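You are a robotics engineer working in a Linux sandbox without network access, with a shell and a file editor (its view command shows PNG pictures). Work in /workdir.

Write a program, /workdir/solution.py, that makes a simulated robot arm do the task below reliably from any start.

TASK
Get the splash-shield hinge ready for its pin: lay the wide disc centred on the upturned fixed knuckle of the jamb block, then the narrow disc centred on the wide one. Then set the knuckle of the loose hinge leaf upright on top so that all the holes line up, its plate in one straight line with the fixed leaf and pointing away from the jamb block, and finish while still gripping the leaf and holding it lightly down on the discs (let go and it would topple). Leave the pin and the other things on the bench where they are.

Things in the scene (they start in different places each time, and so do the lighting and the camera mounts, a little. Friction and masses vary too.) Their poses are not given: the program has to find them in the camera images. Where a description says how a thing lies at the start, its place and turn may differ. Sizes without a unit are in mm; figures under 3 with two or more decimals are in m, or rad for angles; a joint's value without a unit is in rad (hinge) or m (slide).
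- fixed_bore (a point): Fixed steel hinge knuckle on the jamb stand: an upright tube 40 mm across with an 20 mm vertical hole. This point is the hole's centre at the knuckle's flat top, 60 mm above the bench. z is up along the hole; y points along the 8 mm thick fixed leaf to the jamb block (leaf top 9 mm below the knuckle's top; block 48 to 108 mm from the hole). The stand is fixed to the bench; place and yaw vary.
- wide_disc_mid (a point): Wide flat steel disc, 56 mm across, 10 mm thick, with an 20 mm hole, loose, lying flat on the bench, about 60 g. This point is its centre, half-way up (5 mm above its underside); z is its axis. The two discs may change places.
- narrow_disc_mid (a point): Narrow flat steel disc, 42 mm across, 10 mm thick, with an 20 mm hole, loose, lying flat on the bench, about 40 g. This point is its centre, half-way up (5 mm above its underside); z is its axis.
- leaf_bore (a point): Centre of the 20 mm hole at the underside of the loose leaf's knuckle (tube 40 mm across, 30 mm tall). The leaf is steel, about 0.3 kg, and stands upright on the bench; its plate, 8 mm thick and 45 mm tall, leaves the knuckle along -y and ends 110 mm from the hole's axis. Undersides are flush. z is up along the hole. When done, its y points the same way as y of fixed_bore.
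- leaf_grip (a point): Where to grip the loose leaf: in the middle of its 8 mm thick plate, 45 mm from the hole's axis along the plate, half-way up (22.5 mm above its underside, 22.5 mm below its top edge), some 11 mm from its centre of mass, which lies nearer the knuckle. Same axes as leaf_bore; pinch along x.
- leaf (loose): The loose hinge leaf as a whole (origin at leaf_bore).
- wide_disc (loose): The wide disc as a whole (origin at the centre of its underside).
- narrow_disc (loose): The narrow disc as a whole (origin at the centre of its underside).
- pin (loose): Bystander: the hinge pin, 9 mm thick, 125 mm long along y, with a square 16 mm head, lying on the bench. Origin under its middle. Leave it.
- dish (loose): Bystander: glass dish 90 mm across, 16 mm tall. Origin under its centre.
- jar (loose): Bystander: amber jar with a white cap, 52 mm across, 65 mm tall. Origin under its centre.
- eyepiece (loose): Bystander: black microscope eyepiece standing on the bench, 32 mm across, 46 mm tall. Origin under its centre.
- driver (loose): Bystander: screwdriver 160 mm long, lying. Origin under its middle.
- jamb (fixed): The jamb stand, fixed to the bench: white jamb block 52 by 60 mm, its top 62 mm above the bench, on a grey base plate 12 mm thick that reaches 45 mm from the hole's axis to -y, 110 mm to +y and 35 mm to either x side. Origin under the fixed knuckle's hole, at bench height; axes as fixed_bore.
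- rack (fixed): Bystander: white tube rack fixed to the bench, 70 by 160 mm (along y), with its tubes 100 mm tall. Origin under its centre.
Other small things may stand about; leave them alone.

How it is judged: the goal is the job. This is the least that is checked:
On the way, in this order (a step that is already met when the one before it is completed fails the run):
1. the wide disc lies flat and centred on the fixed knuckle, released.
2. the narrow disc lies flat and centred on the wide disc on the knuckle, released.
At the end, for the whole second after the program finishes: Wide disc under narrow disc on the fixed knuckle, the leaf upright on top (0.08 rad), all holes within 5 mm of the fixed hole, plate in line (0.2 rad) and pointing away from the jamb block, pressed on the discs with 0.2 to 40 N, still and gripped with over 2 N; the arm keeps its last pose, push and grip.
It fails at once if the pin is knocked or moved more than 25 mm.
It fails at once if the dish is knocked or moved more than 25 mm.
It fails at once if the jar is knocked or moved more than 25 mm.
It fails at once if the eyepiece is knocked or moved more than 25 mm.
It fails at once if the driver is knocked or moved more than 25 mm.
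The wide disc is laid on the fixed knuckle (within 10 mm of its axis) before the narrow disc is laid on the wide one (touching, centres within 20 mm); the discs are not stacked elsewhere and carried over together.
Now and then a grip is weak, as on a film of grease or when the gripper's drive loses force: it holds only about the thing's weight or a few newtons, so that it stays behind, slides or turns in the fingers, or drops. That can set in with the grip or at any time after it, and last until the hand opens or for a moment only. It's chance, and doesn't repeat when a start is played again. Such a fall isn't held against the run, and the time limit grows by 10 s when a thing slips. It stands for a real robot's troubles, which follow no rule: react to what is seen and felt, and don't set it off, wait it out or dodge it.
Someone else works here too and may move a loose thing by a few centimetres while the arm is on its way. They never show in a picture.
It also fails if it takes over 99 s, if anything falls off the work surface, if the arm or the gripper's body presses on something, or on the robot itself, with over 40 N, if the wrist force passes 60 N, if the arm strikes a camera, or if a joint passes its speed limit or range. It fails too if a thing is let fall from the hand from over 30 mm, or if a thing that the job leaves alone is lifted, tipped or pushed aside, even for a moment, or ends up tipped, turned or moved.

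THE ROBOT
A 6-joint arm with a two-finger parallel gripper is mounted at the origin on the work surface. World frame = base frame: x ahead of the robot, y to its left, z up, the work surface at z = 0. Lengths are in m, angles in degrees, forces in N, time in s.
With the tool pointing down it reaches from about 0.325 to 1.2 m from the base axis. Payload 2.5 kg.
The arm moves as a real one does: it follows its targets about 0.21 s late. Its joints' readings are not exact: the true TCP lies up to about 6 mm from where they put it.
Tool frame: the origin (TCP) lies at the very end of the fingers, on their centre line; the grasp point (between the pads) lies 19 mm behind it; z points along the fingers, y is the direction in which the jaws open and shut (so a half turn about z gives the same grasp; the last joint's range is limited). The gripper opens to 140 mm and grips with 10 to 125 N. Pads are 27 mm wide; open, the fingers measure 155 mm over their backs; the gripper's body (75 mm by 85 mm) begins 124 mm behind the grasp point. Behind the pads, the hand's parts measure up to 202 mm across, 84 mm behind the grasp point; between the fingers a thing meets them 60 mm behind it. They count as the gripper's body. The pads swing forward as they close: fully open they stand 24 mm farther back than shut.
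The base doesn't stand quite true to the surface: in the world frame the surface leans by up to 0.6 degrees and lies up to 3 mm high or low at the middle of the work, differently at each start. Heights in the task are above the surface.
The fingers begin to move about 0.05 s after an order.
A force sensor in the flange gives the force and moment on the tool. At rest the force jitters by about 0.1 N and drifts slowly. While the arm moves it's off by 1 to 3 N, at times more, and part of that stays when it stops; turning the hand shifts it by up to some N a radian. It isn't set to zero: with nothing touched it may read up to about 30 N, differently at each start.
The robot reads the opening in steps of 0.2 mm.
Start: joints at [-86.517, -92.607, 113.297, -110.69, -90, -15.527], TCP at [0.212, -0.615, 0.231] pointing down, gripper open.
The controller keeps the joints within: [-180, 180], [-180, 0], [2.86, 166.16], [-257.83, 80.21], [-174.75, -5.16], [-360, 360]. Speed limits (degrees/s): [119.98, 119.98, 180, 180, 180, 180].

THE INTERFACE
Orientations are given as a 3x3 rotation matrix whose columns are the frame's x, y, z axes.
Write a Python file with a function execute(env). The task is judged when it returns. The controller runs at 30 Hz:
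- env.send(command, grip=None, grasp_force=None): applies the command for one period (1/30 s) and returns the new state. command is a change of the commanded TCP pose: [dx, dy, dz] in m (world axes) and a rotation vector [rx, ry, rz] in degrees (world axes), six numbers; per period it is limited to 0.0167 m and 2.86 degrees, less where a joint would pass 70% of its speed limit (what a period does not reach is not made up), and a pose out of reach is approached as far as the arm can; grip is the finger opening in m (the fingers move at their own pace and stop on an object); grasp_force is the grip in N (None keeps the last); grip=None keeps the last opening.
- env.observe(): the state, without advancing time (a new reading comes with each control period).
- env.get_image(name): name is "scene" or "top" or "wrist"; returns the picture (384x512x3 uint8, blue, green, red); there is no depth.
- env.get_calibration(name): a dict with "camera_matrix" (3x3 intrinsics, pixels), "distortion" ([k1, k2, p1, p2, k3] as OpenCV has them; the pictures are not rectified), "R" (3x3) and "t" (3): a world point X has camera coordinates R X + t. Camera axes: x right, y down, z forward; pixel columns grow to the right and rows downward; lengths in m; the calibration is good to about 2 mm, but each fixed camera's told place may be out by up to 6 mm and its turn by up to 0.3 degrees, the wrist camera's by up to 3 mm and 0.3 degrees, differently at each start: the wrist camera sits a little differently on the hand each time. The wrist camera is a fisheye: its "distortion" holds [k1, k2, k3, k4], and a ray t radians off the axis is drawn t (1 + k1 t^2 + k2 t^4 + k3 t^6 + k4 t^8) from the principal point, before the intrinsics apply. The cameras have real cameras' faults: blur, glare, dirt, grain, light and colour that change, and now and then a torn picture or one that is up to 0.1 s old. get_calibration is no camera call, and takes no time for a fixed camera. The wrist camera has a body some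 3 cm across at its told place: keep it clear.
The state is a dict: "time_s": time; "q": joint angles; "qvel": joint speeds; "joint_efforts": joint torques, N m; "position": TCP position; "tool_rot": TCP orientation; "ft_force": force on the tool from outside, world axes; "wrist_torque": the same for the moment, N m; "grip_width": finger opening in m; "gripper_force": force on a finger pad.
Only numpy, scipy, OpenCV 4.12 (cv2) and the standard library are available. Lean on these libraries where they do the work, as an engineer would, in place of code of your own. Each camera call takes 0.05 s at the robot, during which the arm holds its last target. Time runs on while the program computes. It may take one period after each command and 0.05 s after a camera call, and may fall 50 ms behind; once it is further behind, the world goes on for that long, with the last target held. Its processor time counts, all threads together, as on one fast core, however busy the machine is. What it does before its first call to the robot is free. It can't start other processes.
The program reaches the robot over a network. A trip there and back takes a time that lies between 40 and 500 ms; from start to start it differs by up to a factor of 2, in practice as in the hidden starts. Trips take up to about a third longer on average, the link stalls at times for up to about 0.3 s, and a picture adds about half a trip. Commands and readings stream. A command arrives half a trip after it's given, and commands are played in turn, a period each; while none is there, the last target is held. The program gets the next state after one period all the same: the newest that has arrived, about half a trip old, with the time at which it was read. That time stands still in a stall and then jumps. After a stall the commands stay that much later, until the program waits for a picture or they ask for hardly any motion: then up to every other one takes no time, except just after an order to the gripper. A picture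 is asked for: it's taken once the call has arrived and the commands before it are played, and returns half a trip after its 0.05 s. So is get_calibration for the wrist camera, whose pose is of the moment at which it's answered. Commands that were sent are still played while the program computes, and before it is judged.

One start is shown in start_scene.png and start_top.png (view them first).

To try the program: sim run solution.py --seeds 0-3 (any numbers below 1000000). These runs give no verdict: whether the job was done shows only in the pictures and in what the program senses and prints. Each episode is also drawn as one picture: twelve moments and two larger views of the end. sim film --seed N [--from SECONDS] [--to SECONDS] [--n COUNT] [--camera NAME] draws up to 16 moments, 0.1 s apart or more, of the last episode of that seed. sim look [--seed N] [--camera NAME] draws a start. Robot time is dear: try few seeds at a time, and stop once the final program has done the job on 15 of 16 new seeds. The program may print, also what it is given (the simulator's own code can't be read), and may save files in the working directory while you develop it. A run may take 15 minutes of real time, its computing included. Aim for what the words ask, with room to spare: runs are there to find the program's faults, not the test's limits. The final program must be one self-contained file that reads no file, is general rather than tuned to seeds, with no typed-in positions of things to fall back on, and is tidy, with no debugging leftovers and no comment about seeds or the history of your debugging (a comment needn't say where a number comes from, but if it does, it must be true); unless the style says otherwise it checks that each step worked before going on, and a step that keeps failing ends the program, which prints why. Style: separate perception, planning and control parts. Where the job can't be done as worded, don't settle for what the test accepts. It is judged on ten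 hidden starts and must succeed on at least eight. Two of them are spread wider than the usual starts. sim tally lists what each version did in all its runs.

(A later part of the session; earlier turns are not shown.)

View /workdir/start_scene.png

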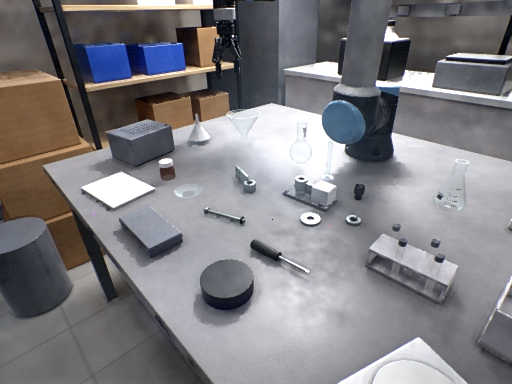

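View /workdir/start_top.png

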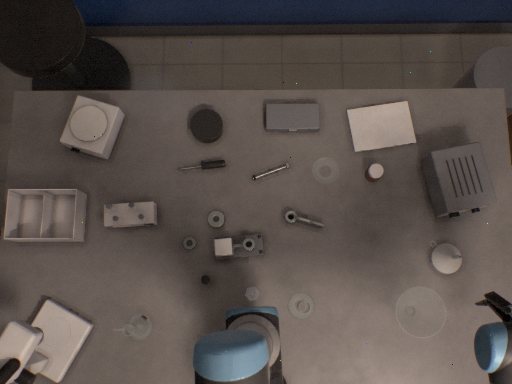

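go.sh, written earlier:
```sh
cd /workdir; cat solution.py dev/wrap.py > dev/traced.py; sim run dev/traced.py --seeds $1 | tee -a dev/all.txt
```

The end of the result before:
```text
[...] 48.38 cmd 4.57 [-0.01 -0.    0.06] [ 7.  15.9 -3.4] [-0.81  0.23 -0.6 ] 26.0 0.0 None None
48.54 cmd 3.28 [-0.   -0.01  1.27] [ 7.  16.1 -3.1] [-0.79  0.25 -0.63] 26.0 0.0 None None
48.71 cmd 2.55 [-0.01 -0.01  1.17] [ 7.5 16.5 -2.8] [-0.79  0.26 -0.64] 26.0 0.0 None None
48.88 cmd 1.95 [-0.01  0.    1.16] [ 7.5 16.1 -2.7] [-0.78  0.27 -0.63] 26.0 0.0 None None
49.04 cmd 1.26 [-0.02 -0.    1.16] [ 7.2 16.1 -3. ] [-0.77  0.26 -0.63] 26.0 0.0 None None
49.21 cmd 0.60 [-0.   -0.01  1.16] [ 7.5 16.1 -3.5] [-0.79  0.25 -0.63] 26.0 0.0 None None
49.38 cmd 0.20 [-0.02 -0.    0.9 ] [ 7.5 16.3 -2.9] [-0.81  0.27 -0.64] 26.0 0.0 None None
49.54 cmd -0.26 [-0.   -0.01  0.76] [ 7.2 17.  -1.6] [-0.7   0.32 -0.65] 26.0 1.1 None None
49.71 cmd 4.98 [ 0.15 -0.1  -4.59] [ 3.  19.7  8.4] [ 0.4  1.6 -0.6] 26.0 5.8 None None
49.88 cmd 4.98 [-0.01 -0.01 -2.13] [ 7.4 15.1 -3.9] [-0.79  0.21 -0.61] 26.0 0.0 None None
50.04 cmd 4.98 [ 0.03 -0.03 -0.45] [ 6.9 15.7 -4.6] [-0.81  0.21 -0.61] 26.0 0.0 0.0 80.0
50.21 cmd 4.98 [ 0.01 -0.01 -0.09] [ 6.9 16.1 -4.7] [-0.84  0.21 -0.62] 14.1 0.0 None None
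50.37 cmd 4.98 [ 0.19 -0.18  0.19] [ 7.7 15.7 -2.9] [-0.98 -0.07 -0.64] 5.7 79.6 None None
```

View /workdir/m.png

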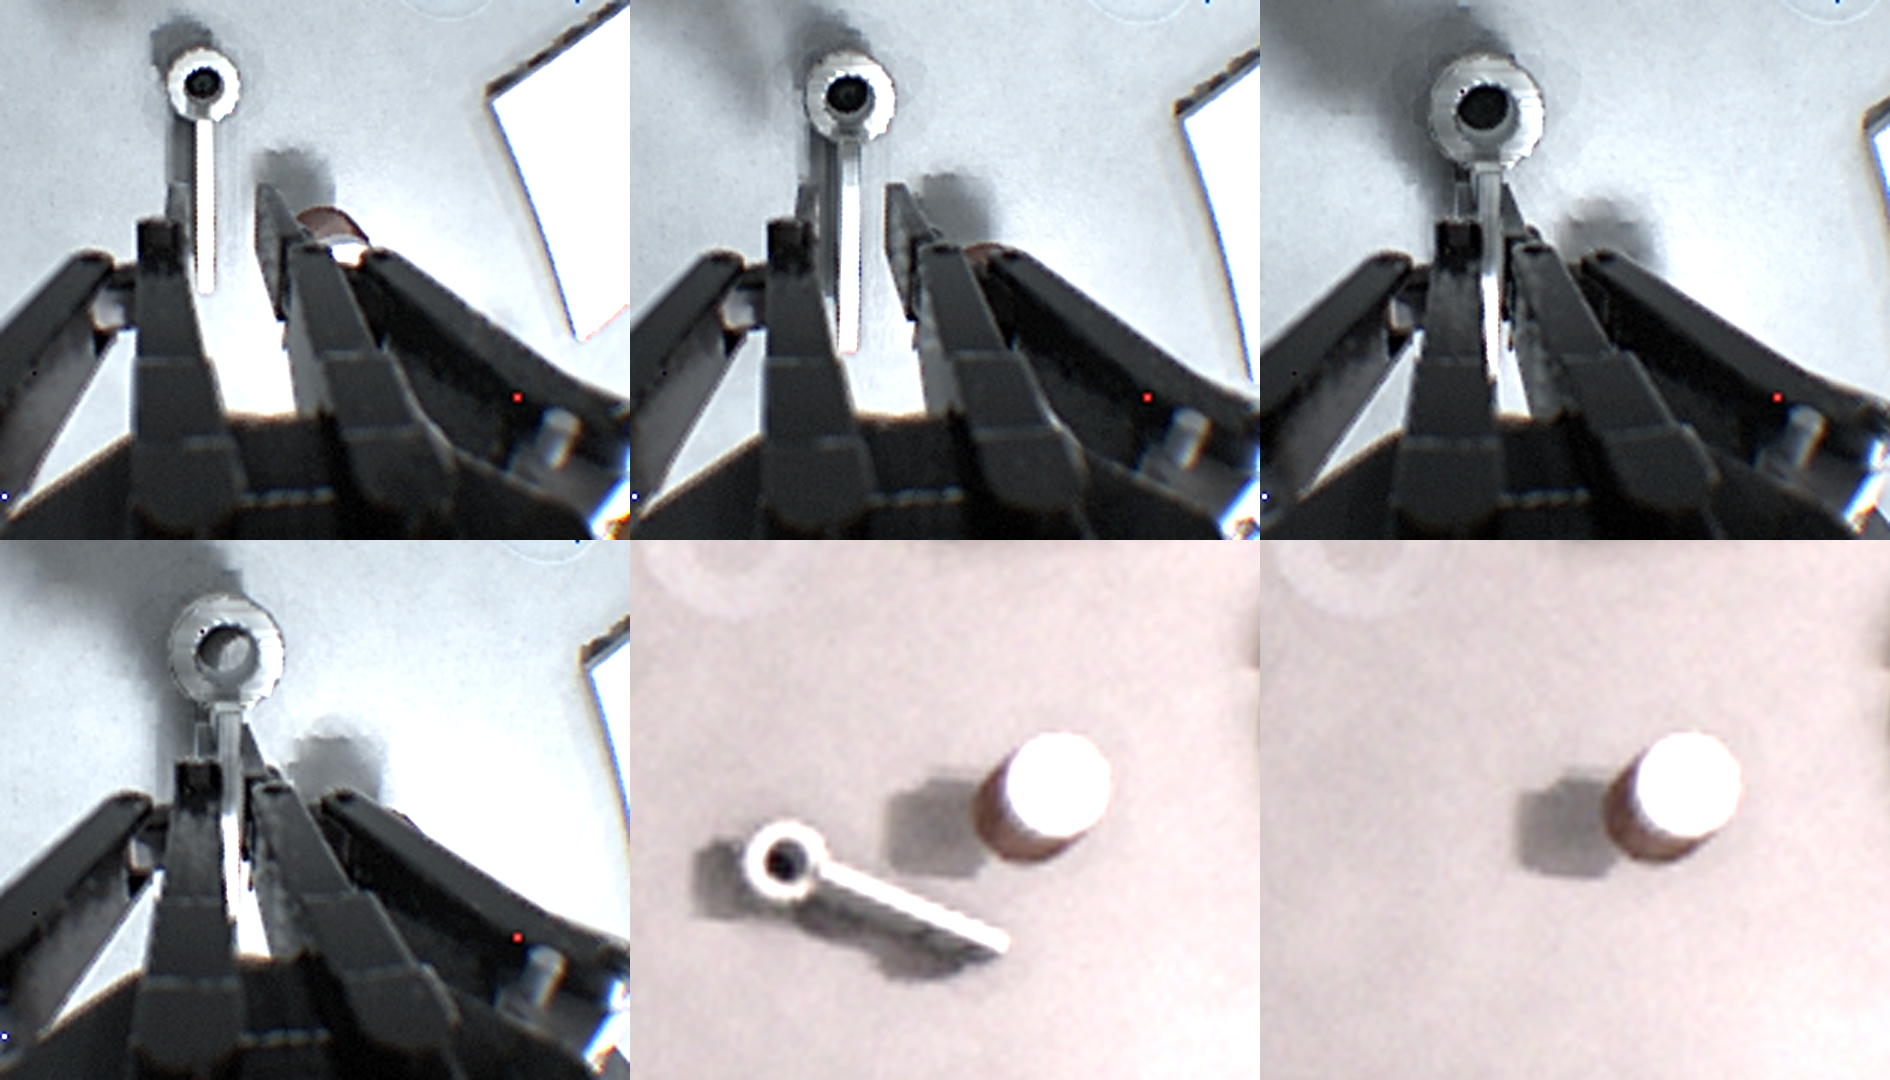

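```bash
cd /workdir; sim run solution.py --seeds 100-103
```

```text
seed 100: ran (63.32 s, 0.52 s of it while the program computed)
  peaks (forces smoothed over 0.04 s; joint_speed as a share of its limit): {'wrist_N': 17.74, 'joint_speed': 0.54}
  printed:
    Done at 62 s. Holes off the axis, as measured (mm): wide 0.8, narrow 0.7, leaf 0.2. Pressing with 7.3 N, gripping with 80 N.
seed 101: ran (68.29 s, 0.5 s of it while the program computed)
  peaks (forces smoothed over 0.04 s; joint_speed as a share of its limit): {'wrist_N': 19.21, 'joint_speed': 0.46}
  printed:
    Done at 67 s. Holes off the axis, as measured (mm): wide 0.7, narrow 0.2, leaf 0.2. Pressing with 6.3 N, gripping with 79 N.
seed 102: ran (66.45 s, 0.5 s of it while the program computed)
  peaks (forces smoothed over 0.04 s; joint_speed as a share of its limit): {'wrist_N': 21.36, 'joint_speed': 0.4}; upsets: ['wide_disc was moved 26 mm at 4.2 s']
  printed:
    Done at 65 s. Holes off the axis, as measured (mm): wide 0.3, narrow 0.9, leaf 0.2. Pressing with 6.0 N, gripping with 79 N.
seed 103: ran (67.86 s, 0.39 s of it while the program computed)
  peaks (forces smoothed over 0.04 s; joint_speed as a share of its limit): {'wrist_N': 19.23, 'joint_speed': 0.44}; upsets: ['wide_disc was moved 18 mm at 3.5 s']
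  printed:
    Done at 66 s. Holes off the axis, as measured (mm): wide 0.2, narrow 0.5, leaf 0.2. Pressing with 7.0 N, gripping with 79 N.
seed 100 drawn, picture: /workdir/pics/film_21_100.png
seed 101 drawn, picture: /workdir/pics/film_21_101.png
seed 102 drawn, picture: /workdir/pics/film_21_102.png
seed 103 drawn, picture: /workdir/pics/film_21_103.png
4 run
```

```bash
cd /workdir; cat > dev/ends.py <<'E'
import cv2,sys,glob,numpy as np
R=[]
for s in sys.argv[1:]:
    im=cv2.imread(sorted(glob.glob(f'pics/film_*_{s}.png'))[-1])
    z=lambda a,w,h:cv2.resize(a,(w,h),interpolation=cv2.INTER_CUBIC)
    R.append(np.hstack([z(im[60:200,40:290],570,320),z(im[510:650,940:1190],570,320),z(im[820:930,255:365],320,320),z(im[760:1080,660:1140],480,320)]))
cv2.imwrite('m.png',np.vstack(R))
E
python3 dev/ends.py 100 101 102 103; sim run solution.py --seeds 104-107
```

View /workdir/m.png

```text
seed 104: ran (62.49 s, 0.42 s of it while the program computed)
  peaks (forces smoothed over 0.04 s; joint_speed as a share of its limit): {'wrist_N': 20.09, 'joint_speed': 0.54}
  printed:
    Done at 61 s. Holes off the axis, as measured (mm): wide 1.1, narrow 0.4, leaf 0.1. Pressing with 6.1 N, gripping with 80 N.
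seed 105: ran (60.93 s, 1.76 s of it while the program computed)
  peaks (forces smoothed over 0.04 s; joint_speed as a share of its limit): {'wrist_N': 20.06, 'joint_speed': 0.32}; upsets: ['wide_disc was moved 29 mm at 5.5 s']
  printed:
    Done at 59 s. Holes off the axis, as measured (mm): wide 0.9, narrow 0.6, leaf 0.1. Pressing with 6.3 N, gripping with 79 N.
seed 106: ran (64.79 s, 0.64 s of it while the program computed)
  peaks (forces smoothed over 0.04 s; joint_speed as a share of its limit): {'wrist_N': 22.59, 'joint_speed': 0.36}
  printed:
    Done at 63 s. Holes off the axis, as measured (mm): wide 1.0, narrow 2.1, leaf 0.2. Pressing with 6.9 N, gripping with 79 N.
seed 107: ran (88.63 s, 0.57 s of it while the program computed)
  peaks (forces smoothed over 0.04 s; joint_speed as a share of its limit): {'wrist_N': 22.92, 'joint_speed': 0.53}
  printed:
    64.7 s, leaf part: it met the discs too high up, so it has turned in the fingers
    Done at 87 s. Holes off the axis, as measured (mm): wide 0.2, narrow 0.7, leaf 0.1. Pressing with 5.5 N, gripping with 80 N.
seed 104 drawn, picture: /workdir/pics/film_25_104.png
seed 105 drawn, picture: /workdir/pics/film_25_105.png
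seed 106 drawn, picture: /workdir/pics/film_25_106.png
seed 107 drawn, picture: /workdir/pics/film_25_107.png
4 run
```

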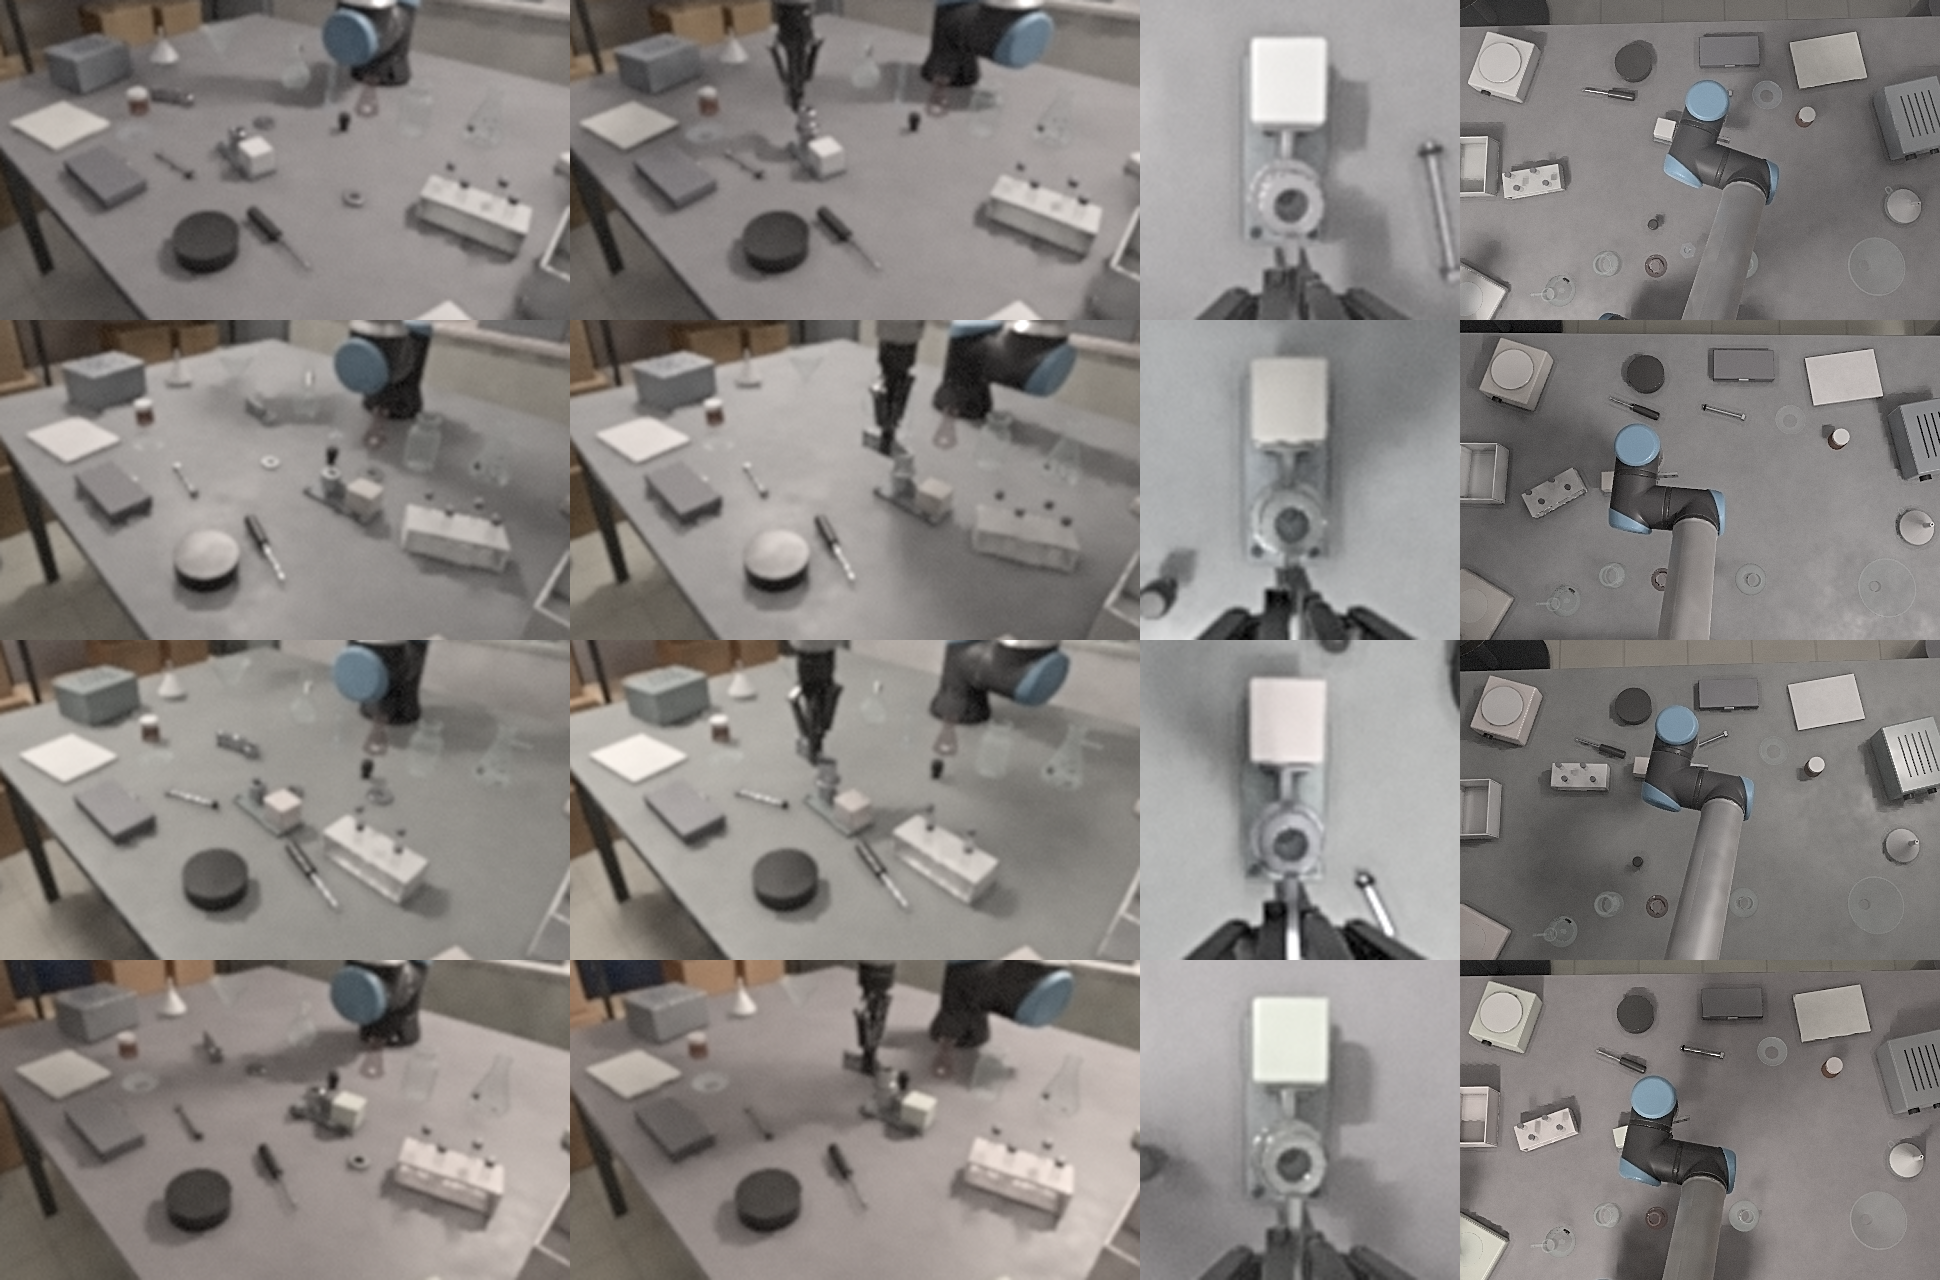

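```bash
cd /workdir; sim film --seed 107 --from 56 --to 72 --n 16 --camera wrist; python3 dev/ends.py 104 105 106 107; sim run solution.py --seeds 108-111
```

View /workdir/m.png

```text
picture: /workdir/pics/part_1_107.png
seed 108: ran (61.06 s, 0.56 s of it while the program computed)
  peaks (forces smoothed over 0.04 s; joint_speed as a share of its limit): {'wrist_N': 23.23, 'joint_speed': 0.56}; upsets: ['wide_disc was moved 27 mm at 4.0 s']
  printed:
    Done at 59 s. Holes off the axis, as measured (mm): wide 0.6, narrow 2.3, leaf 0.1. Pressing with 6.9 N, gripping with 79 N.
seed 109: ran (64.56 s, 0.42 s of it while the program computed)
  peaks (forces smoothed over 0.04 s; joint_speed as a share of its limit): {'wrist_N': 19.83, 'joint_speed': 0.37}
  printed:
    Done at 63 s. Holes off the axis, as measured (mm): wide 0.7, narrow 0.7, leaf 0.2. Pressing with 5.8 N, gripping with 79 N.
seed 110: ran (59.92 s, 0.33 s of it while the program computed)
  peaks (forces smoothed over 0.04 s; joint_speed as a share of its limit): {'wrist_N': 22.47, 'joint_speed': 0.45}
  printed:
    Done at 58 s. Holes off the axis, as measured (mm): wide 0.9, narrow 1.4, leaf 0.1. Pressing with 5.3 N, gripping with 79 N.
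seed 111: ran (59.77 s, 0.47 s of it while the program computed)
  peaks (forces smoothed over 0.04 s; joint_speed as a share of its limit): {'wrist_N': 20.99, 'joint_speed': 0.42}
  printed:
    Done at 58 s. Holes off the axis, as measured (mm): wide 0.6, narrow 0.1, leaf 0.2. Pressing with 6.3 N, gripping with 79 N.
seed 108 drawn, picture: /workdir/pics/film_29_108.png
seed 109 drawn, picture: /workdir/pics/film_29_109.png
seed 110 drawn, picture: /workdir/pics/film_29_110.png
seed 111 drawn, picture: /workdir/pics/film_29_111.png
4 run
```

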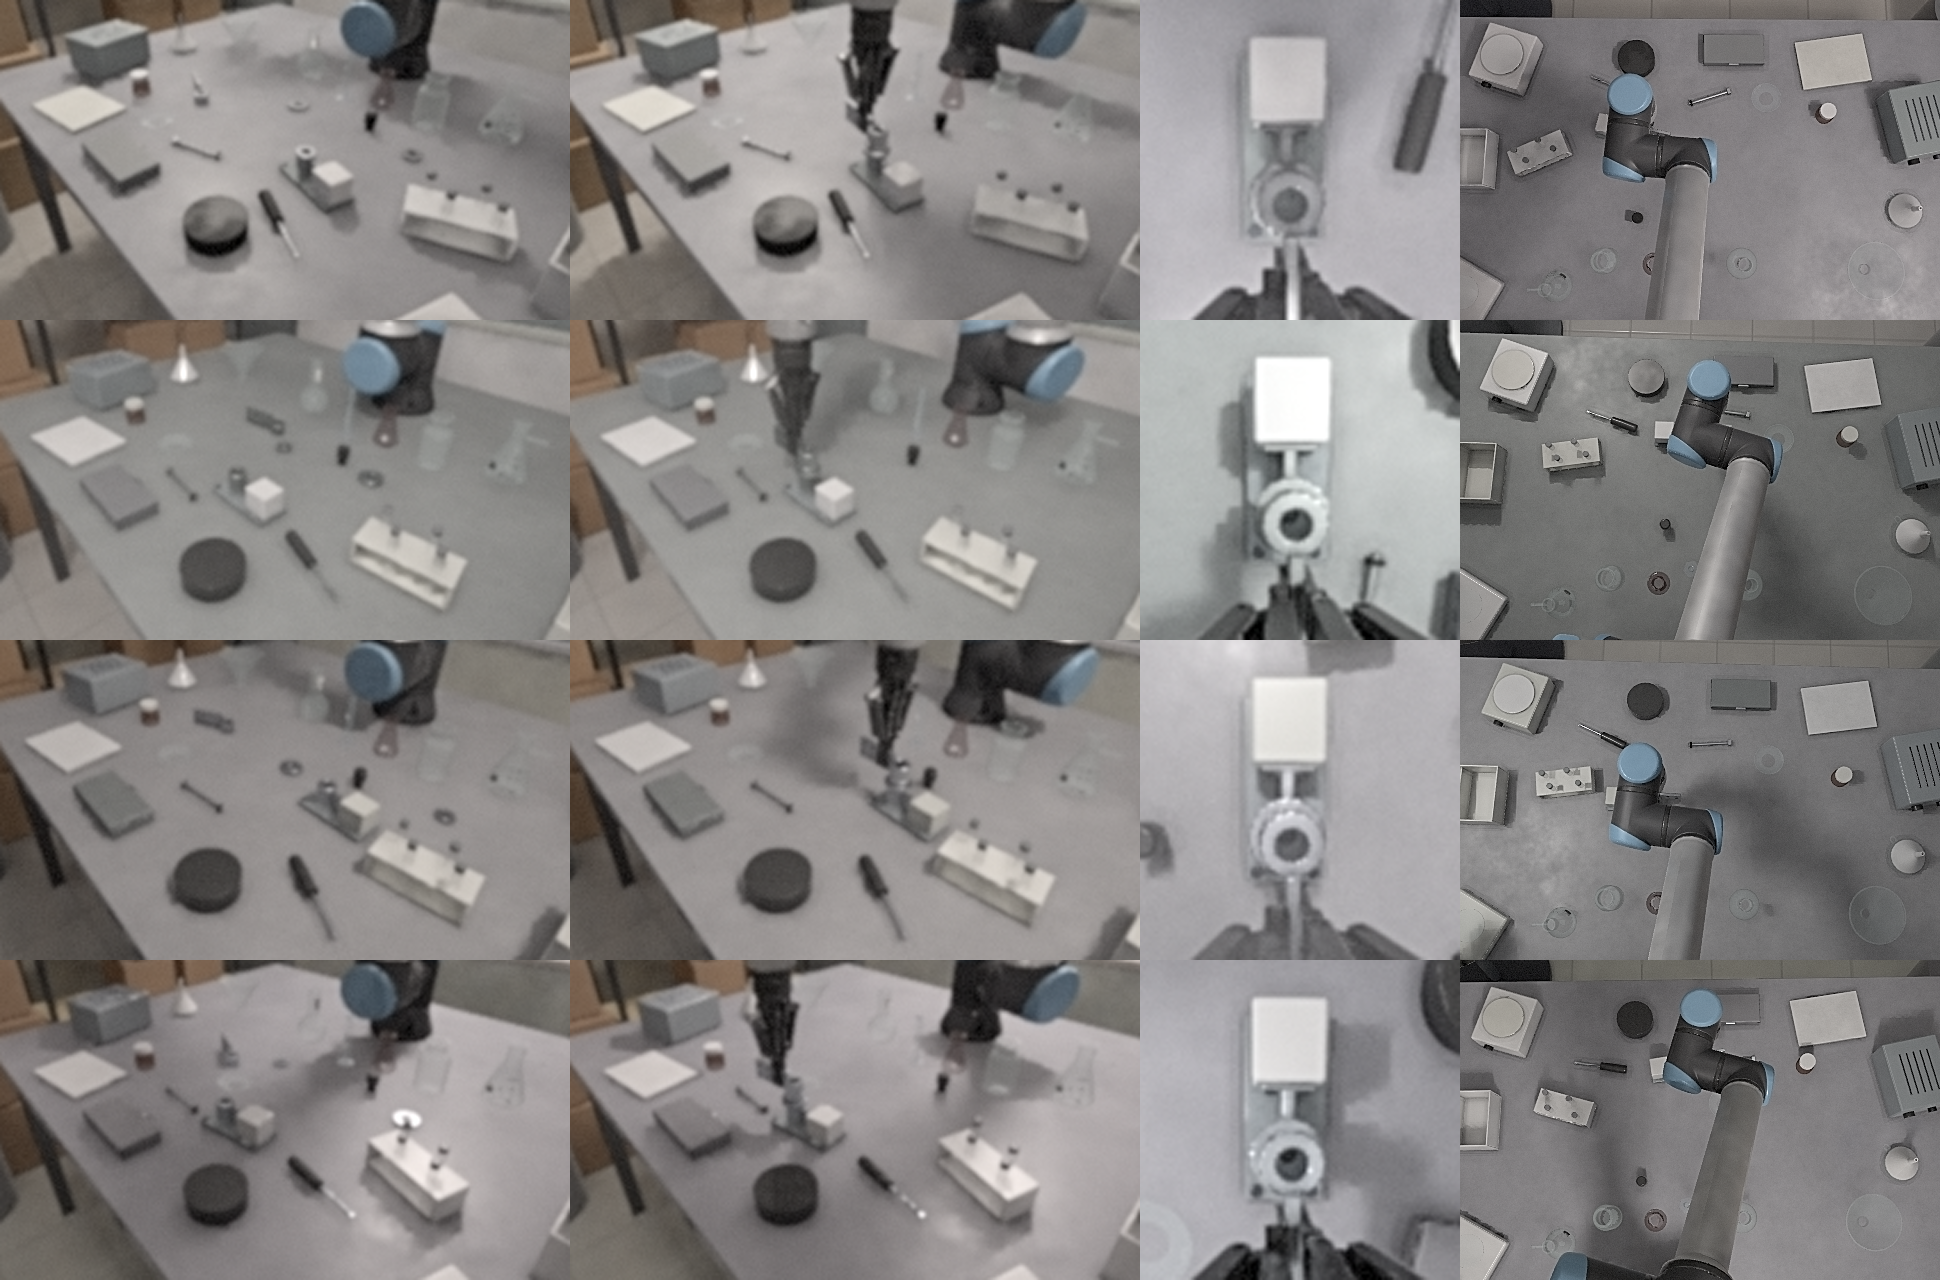

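```bash
cd /workdir; sim run solution.py --seeds 112-115; python3 dev/ends.py 108 109 110 111; mv m.png m2.png; python3 dev/ends.py 112 113 114 115
```

View /workdir/pics/part_1_107.png

View /workdir/m2.png

View /workdir/m.png

```text
seed 112: ran (67.27 s, 0.53 s of it while the program computed)
  peaks (forces smoothed over 0.04 s; joint_speed as a share of its limit): {'wrist_N': 21.81, 'joint_speed': 0.47}
  printed:
    Done at 66 s. Holes off the axis, as measured (mm): wide 0.4, narrow 0.9, leaf 0.1. Pressing with 6.3 N, gripping with 80 N.
seed 113: ran (60.09 s, 0.53 s of it while the program computed)
  peaks (forces smoothed over 0.04 s; joint_speed as a share of its limit): {'wrist_N': 16.59, 'joint_speed': 0.53}
  printed:
    Done at 58 s. Holes off the axis, as measured (mm): wide 0.2, narrow 0.7, leaf 0.1. Pressing with 7.6 N, gripping with 80 N.
seed 114: ran (63.56 s, 0.52 s of it while the program computed)
  peaks (forces smoothed over 0.04 s; joint_speed as a share of its limit): {'wrist_N': 19.93, 'joint_speed': 0.4}
  printed:
    Done at 62 s. Holes off the axis, as measured (mm): wide 0.5, narrow 1.2, leaf 0.2. Pressing with 6.5 N, gripping with 79 N.
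seed 115: ran (73.81 s, 0.42 s of it while the program computed)
  peaks (forces smoothed over 0.04 s; joint_speed as a share of its limit): {'wrist_N': 23.75, 'joint_speed': 0.36}
  printed:
    55.7 s, leaf part: it keeps moving
    Done at 72 s. Holes off the axis, as measured (mm): wide 0.9, narrow 1.6, leaf 0.1. Pressing with 6.2 N, gripping with 79 N.
seed 112 drawn, picture: /workdir/pics/film_33_112.png
seed 113 drawn, picture: /workdir/pics/film_33_113.png
seed 114 drawn, picture: /workdir/pics/film_33_114.png
seed 115 drawn, picture: /workdir/pics/film_33_115.png
4 run
```

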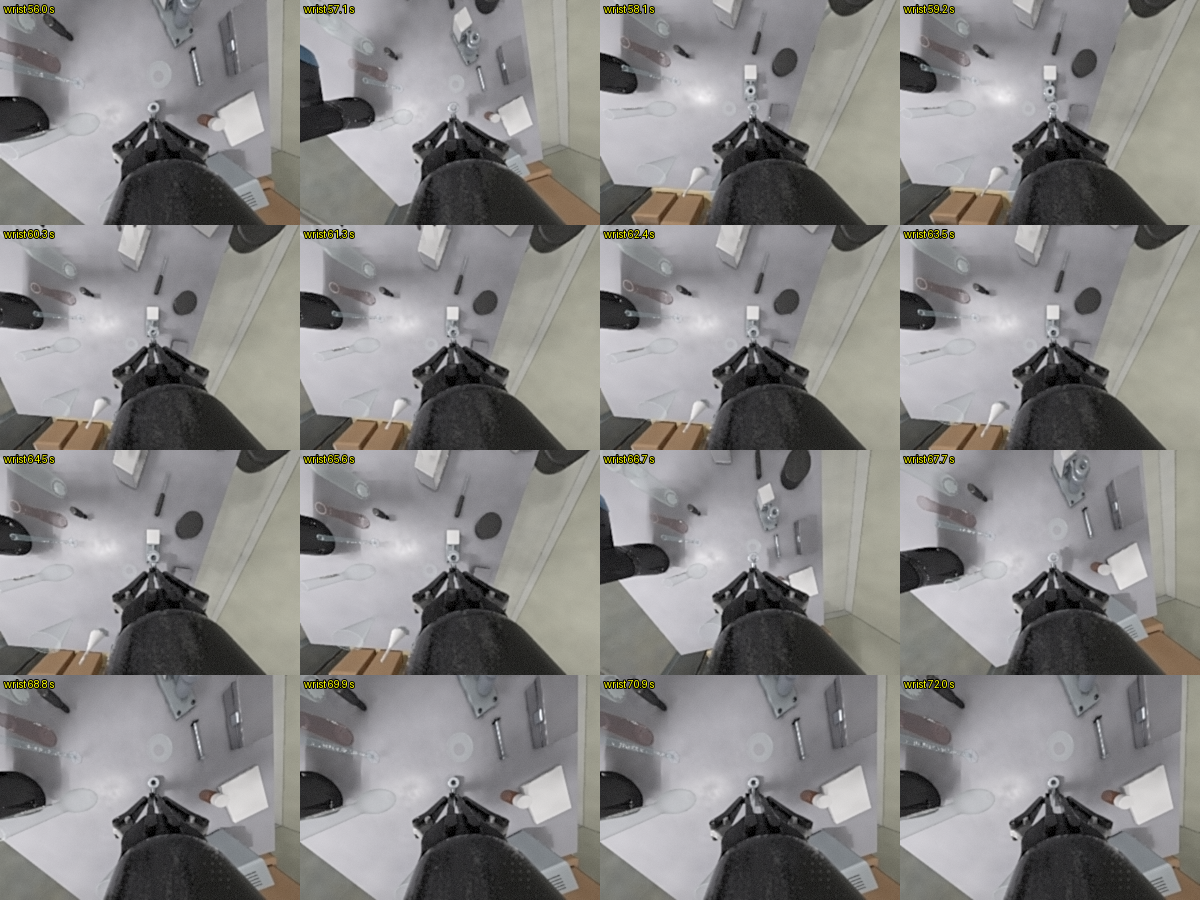

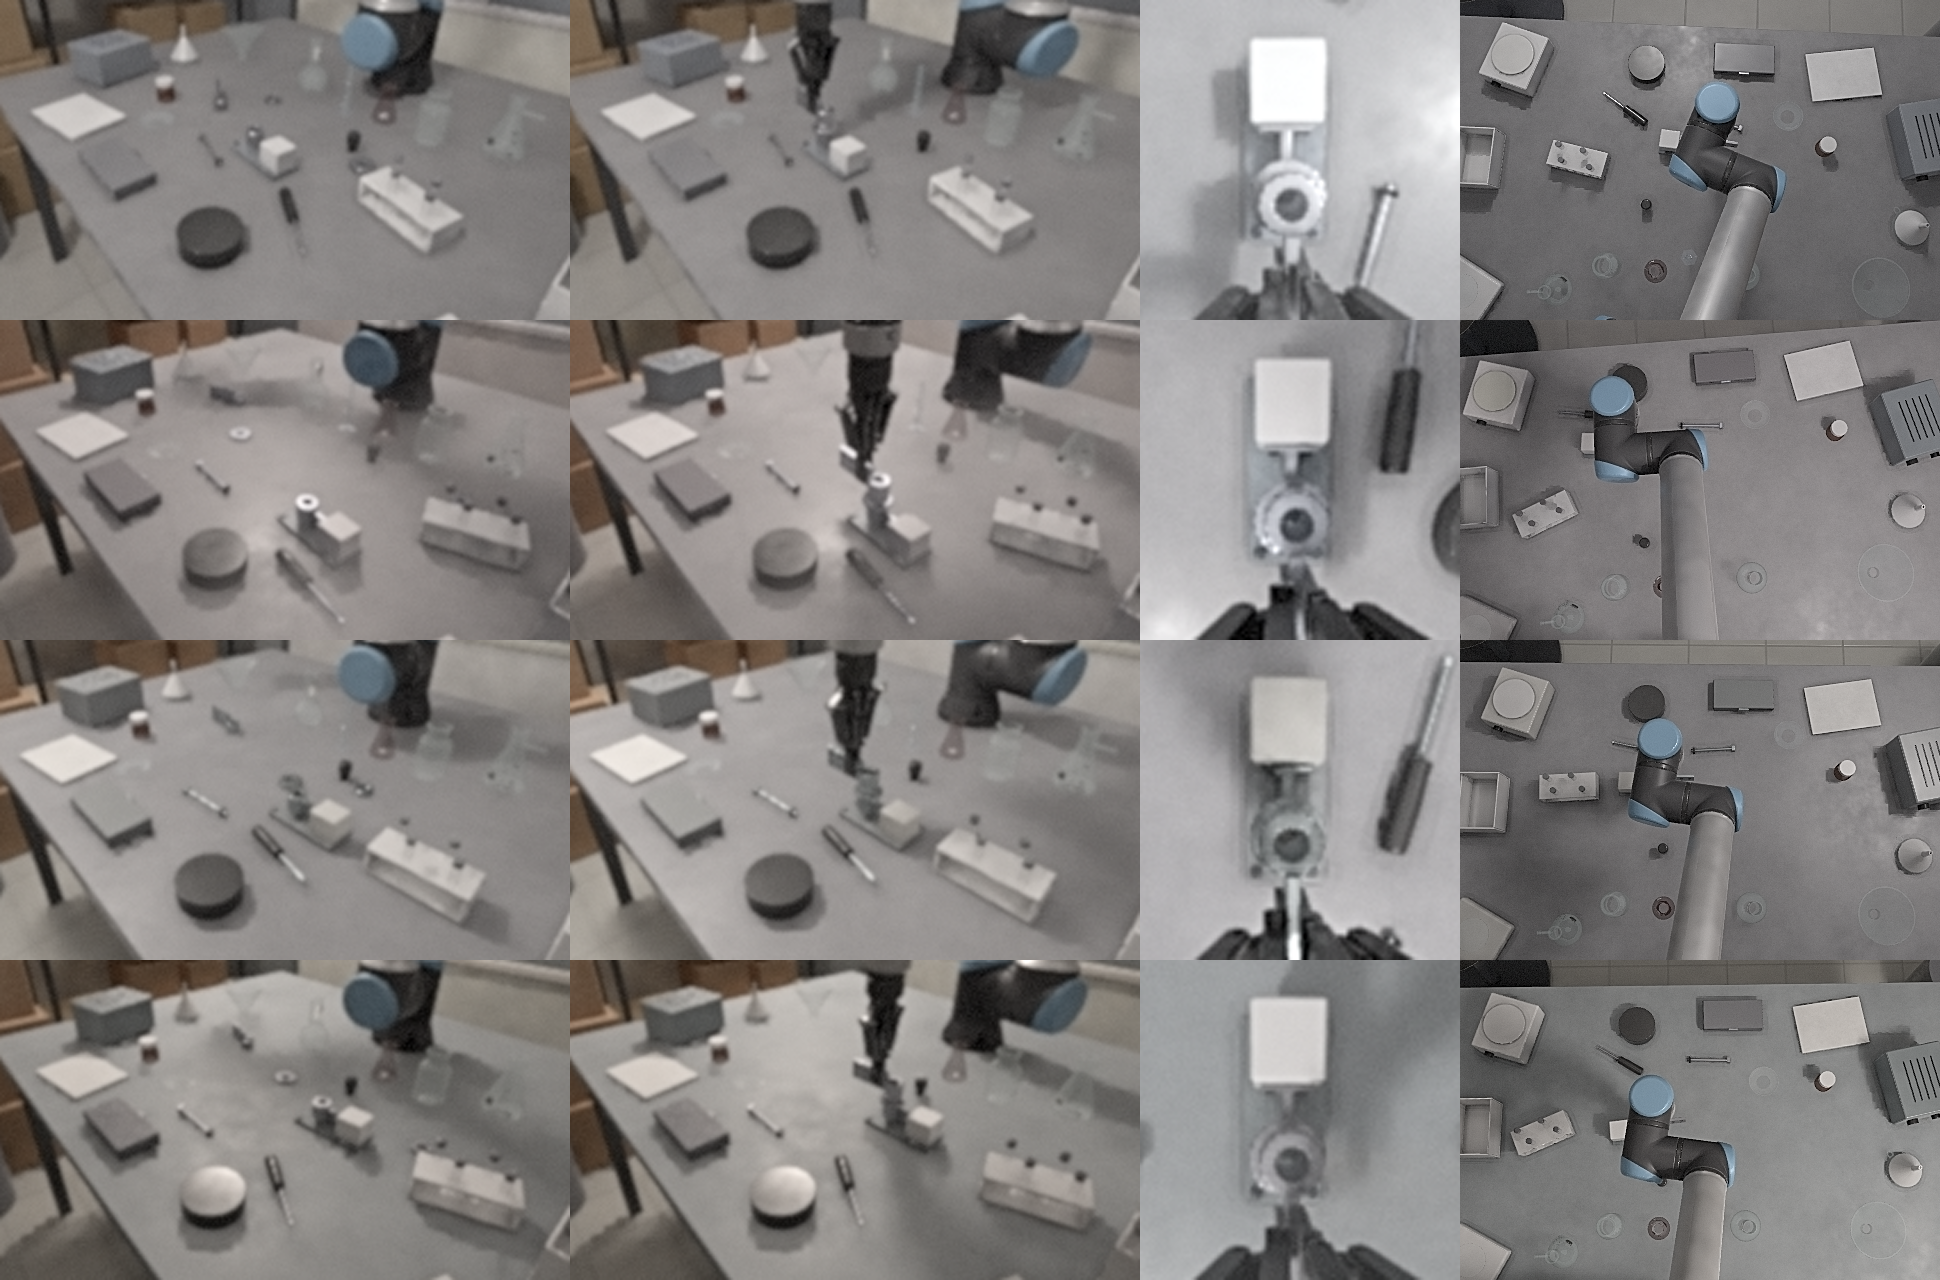

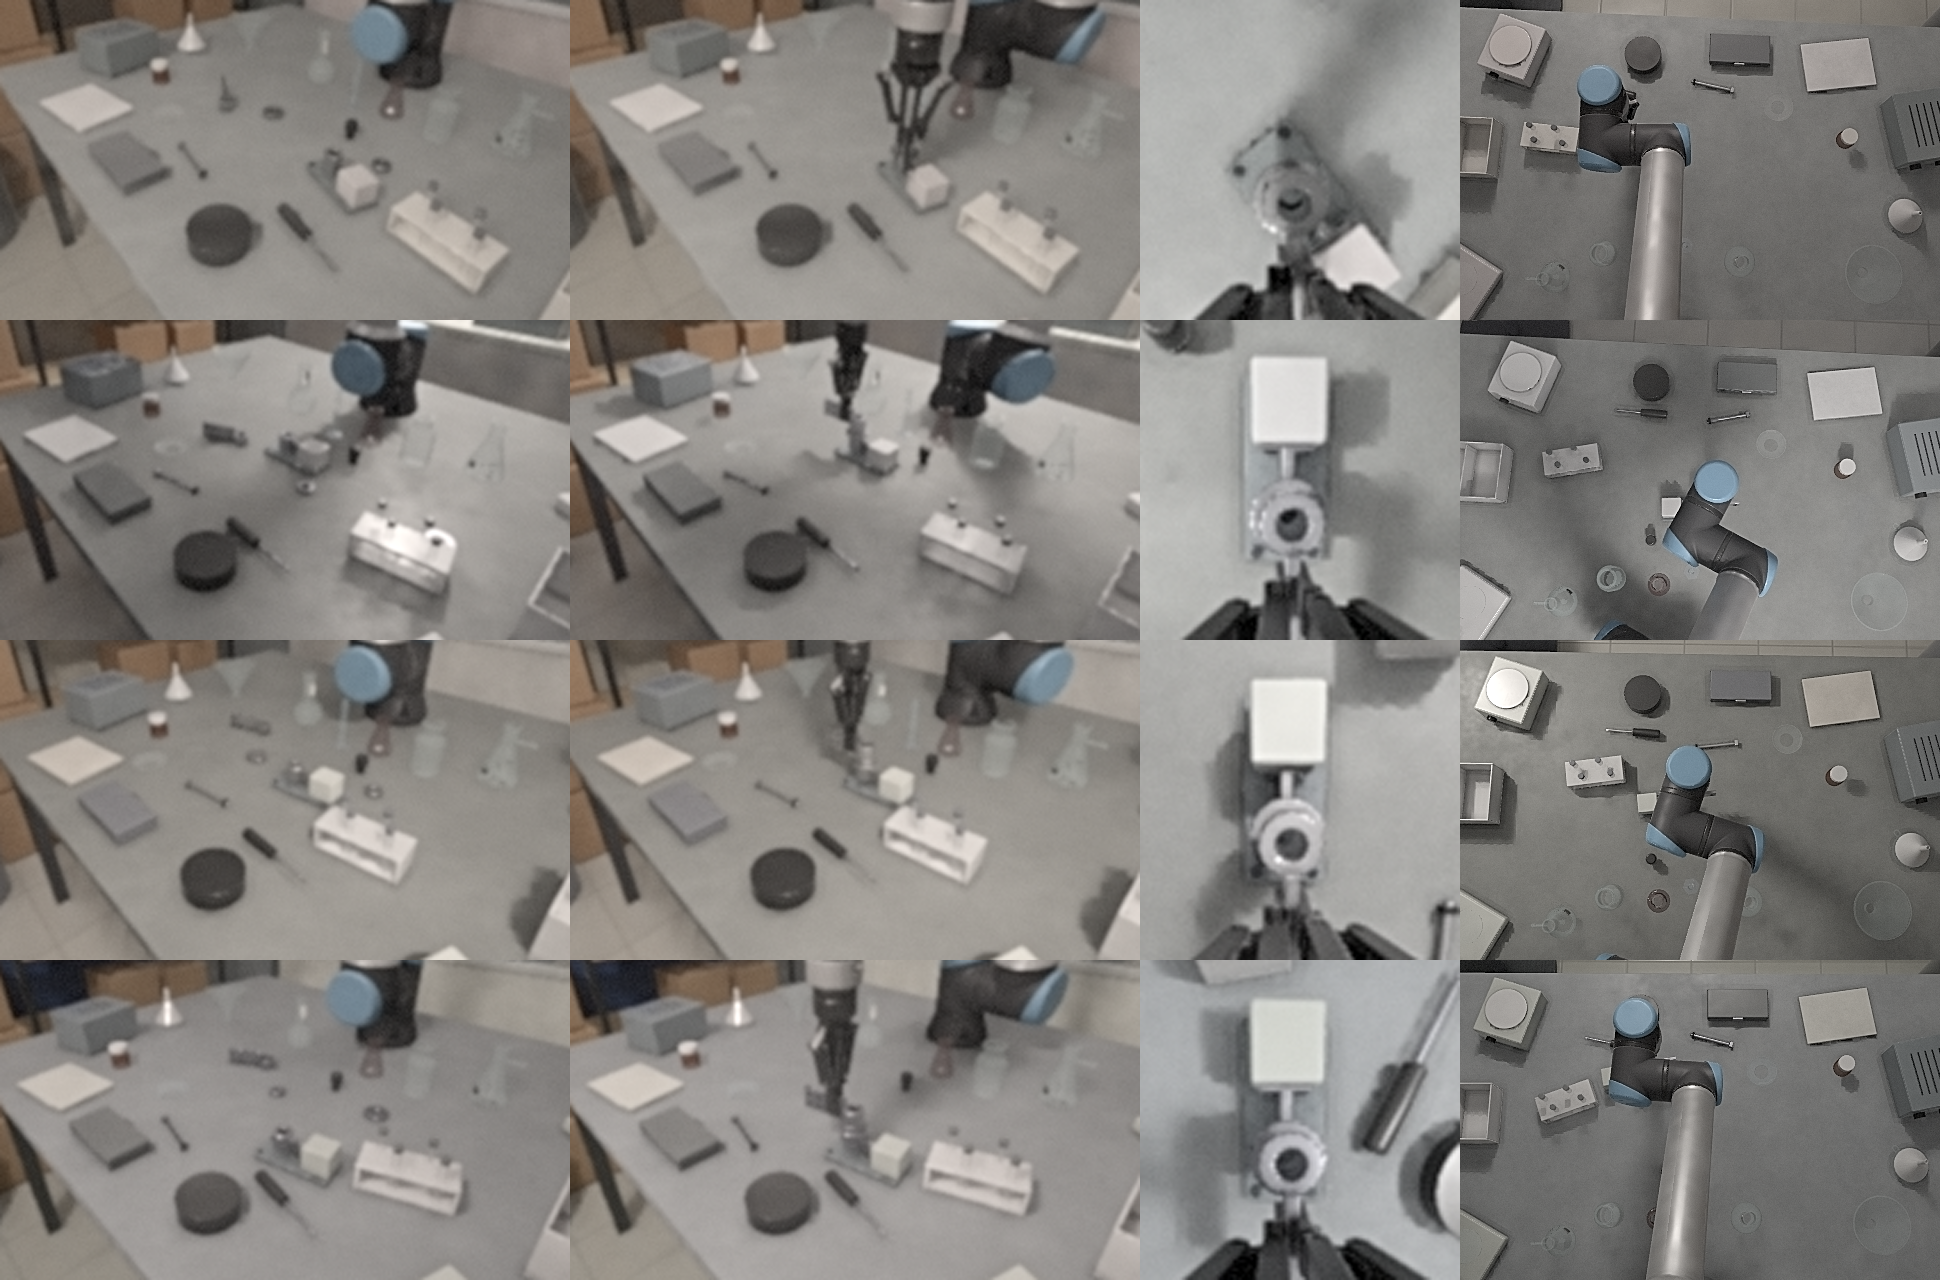

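```bash
cd /workdir; sh dev/go.sh 112 > dev/o112.txt & sh dev/go.sh 115 > dev/o115.txt; wait; cat dev/o112.txt dev/o115.txt | grep -v "touch\|inspect_stack"
```

```text
seed 112: ran (67.35 s, 0.19 s of it while the program computed)
  peaks (forces smoothed over 0.04 s; joint_speed as a share of its limit): {'wrist_N': 21.66, 'joint_speed': 0.47}
  printed:
    0.0-0.0 find_parts 0.0000 -> wide:M([500.7 -81.2 0.0 0.0d] 0.85) narrow:M([473.6 228.8 0.0 0.0d] 0.84) leaf:M([575.1 -179.4 0.0 -30.7d] 0.75) jamb:M([580.8 182.2 0.0 -17.2d] 0.91)
    4.7-4.7 find_part_near 0.0750 -> (wide M([496.7 -82.5 0.0 0.0d] 0.90))
    4.7-4.7 choose_grasp_yaw 0.0740 1.2697 -> 0.8508
    7.1-7.1 find_part_near 0.0750 -> (wide M([497.7 -82.8 0.0 0.0d] 0.88))
    16.3-16.3 find_part_near 0.0350 -> (jamb M([576.6 178.1 -3.8 124.1d] 0.60))
         fit [576.6 178.1  -3.8] 0.89
    16.3-16.3 measure_hold wide -> ([-0.8 -1.2] -0.0006 None)
         fit [577.  178.5  54.7] 0.86
         fit [578.  178.8  64.7] 0.51
    27.1-27.1 find_part_near 0.0750 -> (narrow M([464.1 223.3 -4.0 0.0d] 0.88))
    27.1-27.1 choose_grasp_yaw 0.0600 3.7370 -> 3.1087
    29.6-29.6 find_part_near 0.0750 -> (narrow M([463.7 224.8 -4.0 0.0d] 0.92))
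         fit [577.1 178.4  54.7] 0.83
         fit [578.3 178.3  64.7] 0.4
    37.2-37.2 measure_hold narrow -> ([ 0.1 -1.6] 0.0008 None)
         fit [576.8 178.   54.6] 0.67
         fit [577.  178.   64.6] 0.87
         rim [575.7 178.1  54.7] 0.49
    46.4-46.4 find_part_near 0.0750 -> (leaf M([573.0 -182.9 -4.1 -32.1d] 0.81))
    48.0-48.0 find_part_near 0.0750 -> (leaf M([572.9 -183.4 -4.1 -31.9d] 0.72))
    52.0-52.0 measure_hold leaf -> ([44.7 -1.8] 0.0043 0.0034)
    53.5-53.5 measure_hold leaf -> ([45.  -1.9] 0.0043 0.0037)
    57.7-57.7 measure_hold leaf -> ([45.1 -1.2] 0.0043 -0.0013)
         fit [576.8 177.2  54.6] 0.69
         fit [577.2 177.5  64.6] 0.89
         rim [578.8 178.7  54.7] 0.6
    63.4-63.9 press -14.7479 7.0000 0.0778 -> 7.2971
    64.2-64.2 measure_hold leaf -> ([45.7 -1.6] 0.0043 -0.0092)
    Done at 64 s. Holes off the axis, as measured (mm): wide 0.6, narrow 0.9, leaf 0.1. Pressing with 7.3 N, gripping with 80 N.
    END 63.9 [-7.5, -7.6, -7.7, -7.7] 79.63472843170166 0.005704
    log dev/d/run_2194441.pk
seed 112 drawn, picture: /workdir/pics/film_34_112.png
1 run
seed 115: ran (70.43 s, 0.42 s of it while the program computed)
  peaks (forces smoothed over 0.04 s; joint_speed as a share of its limit): {'wrist_N': 25.73, 'joint_speed': 0.36}
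  printed:
    0.0-0.0 find_parts 0.0000 -> wide:M([423.4 217.7 0.0 0.0d] 0.84) narrow:M([503.7 -6.0 0.0 0.0d] 0.89) leaf:M([419.7 -124.9 0.0 29.2d] 0.71) jamb:M([675.3 165.8 0.0 11.3d] 0.90)
    5.1-5.1 find_part_near 0.0750 -> (wide M([416.6 223.5 0.0 0.0d] 0.91))
    5.1-5.1 choose_grasp_yaw 0.0740 1.7671 -> 1.7671
    7.4-7.4 find_part_near 0.0750 -> (wide M([415.9 224.9 0.0 0.0d] 0.82))
    16.9-16.9 find_part_near 0.0350 -> (jamb M([668.5 169.1 -2.0 10.8d] 0.84))
         fit [668.5 169.6  -2. ] 0.86
    16.9-16.9 measure_hold wide -> ([-0.9  0.6] -0.0006 None)
         fit [669.1 168.8  56.8] 0.9
         fit [669.8 170.1  66.8] 0.47
    26.4-26.4 find_part_near 0.0750 -> (narrow M([497.4 0.4 -1.9 0.0d] 0.91))
    26.4-26.4 choose_grasp_yaw 0.0600 1.7596 -> 1.6549
    28.7-28.7 find_part_near 0.0750 -> (narrow M([497.2 1.2 -1.9 0.0d] 0.82))
         fit [669.1 168.9  56.8] 0.9
         fit [669.9 170.3  66.8] 0.47
    35.3-35.3 measure_hold narrow -> ([0.9 0.6] 0.0008 None)
         fit [668.9 168.3  56.8] 0.78
         fit [669.2 168.4  66.8] 0.9
         rim [668.3 168.5  56.8] 0.64
    43.4-43.4 find_part_near 0.0750 -> (leaf M([414.4 -117.2 -2.5 27.8d] 0.85))
    44.9-44.9 find_part_near 0.0750 -> (leaf M([414.5 -117.4 -2.5 40.7d] 0.69))
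    46.2-46.2 find_part_near 0.0750 -> (leaf M([413.9 -118.1 -2.5 58.2d] 0.63))
    47.5-47.5 find_part_near 0.0750 -> (leaf M([413.4 -119.1 -2.5 21.7d] 0.60))
    49.7-49.7 find_part_near 0.0750 -> (leaf M([414.8 -116.7 -2.5 27.7d] 0.82))
    50.4 s, leaf part: it keeps moving
    51.4-51.4 find_part_near 0.0750 -> (leaf M([414.5 -117.4 -2.5 27.3d] 0.70))
    55.6-55.6 measure_hold leaf -> ([44.8  0.5] 0.0043 0.0120)
    57.2-57.2 measure_hold leaf -> ([44.9  0.4] 0.0043 0.0130)
    60.5-60.5 measure_hold leaf -> ([44.5  0.8] 0.0043 0.0077)
         fit [669.  169.5  56.8] 0.76
         fit [669.3 168.3  66.8] 0.92
         rim [668.9 168.9  56.8] 0.64
    66.4-66.9 press -2.3926 7.0000 0.0797 -> 6.0378
    67.2-67.2 measure_hold leaf -> ([45.   0.3] 0.0043 0.0095)
    Done at 67 s. Holes off the axis, as measured (mm): wide 0.9, narrow 1.6, leaf 0.2. Pressing with 6.0 N, gripping with 79 N.
    END 66.9 [3.6, 3.7, 3.6, 3.5] 79.46548461914062 0.005704
    log dev/d/run_2194516.pk
seed 115 drawn, picture: /workdir/pics/film_35_115.png
1 run
```

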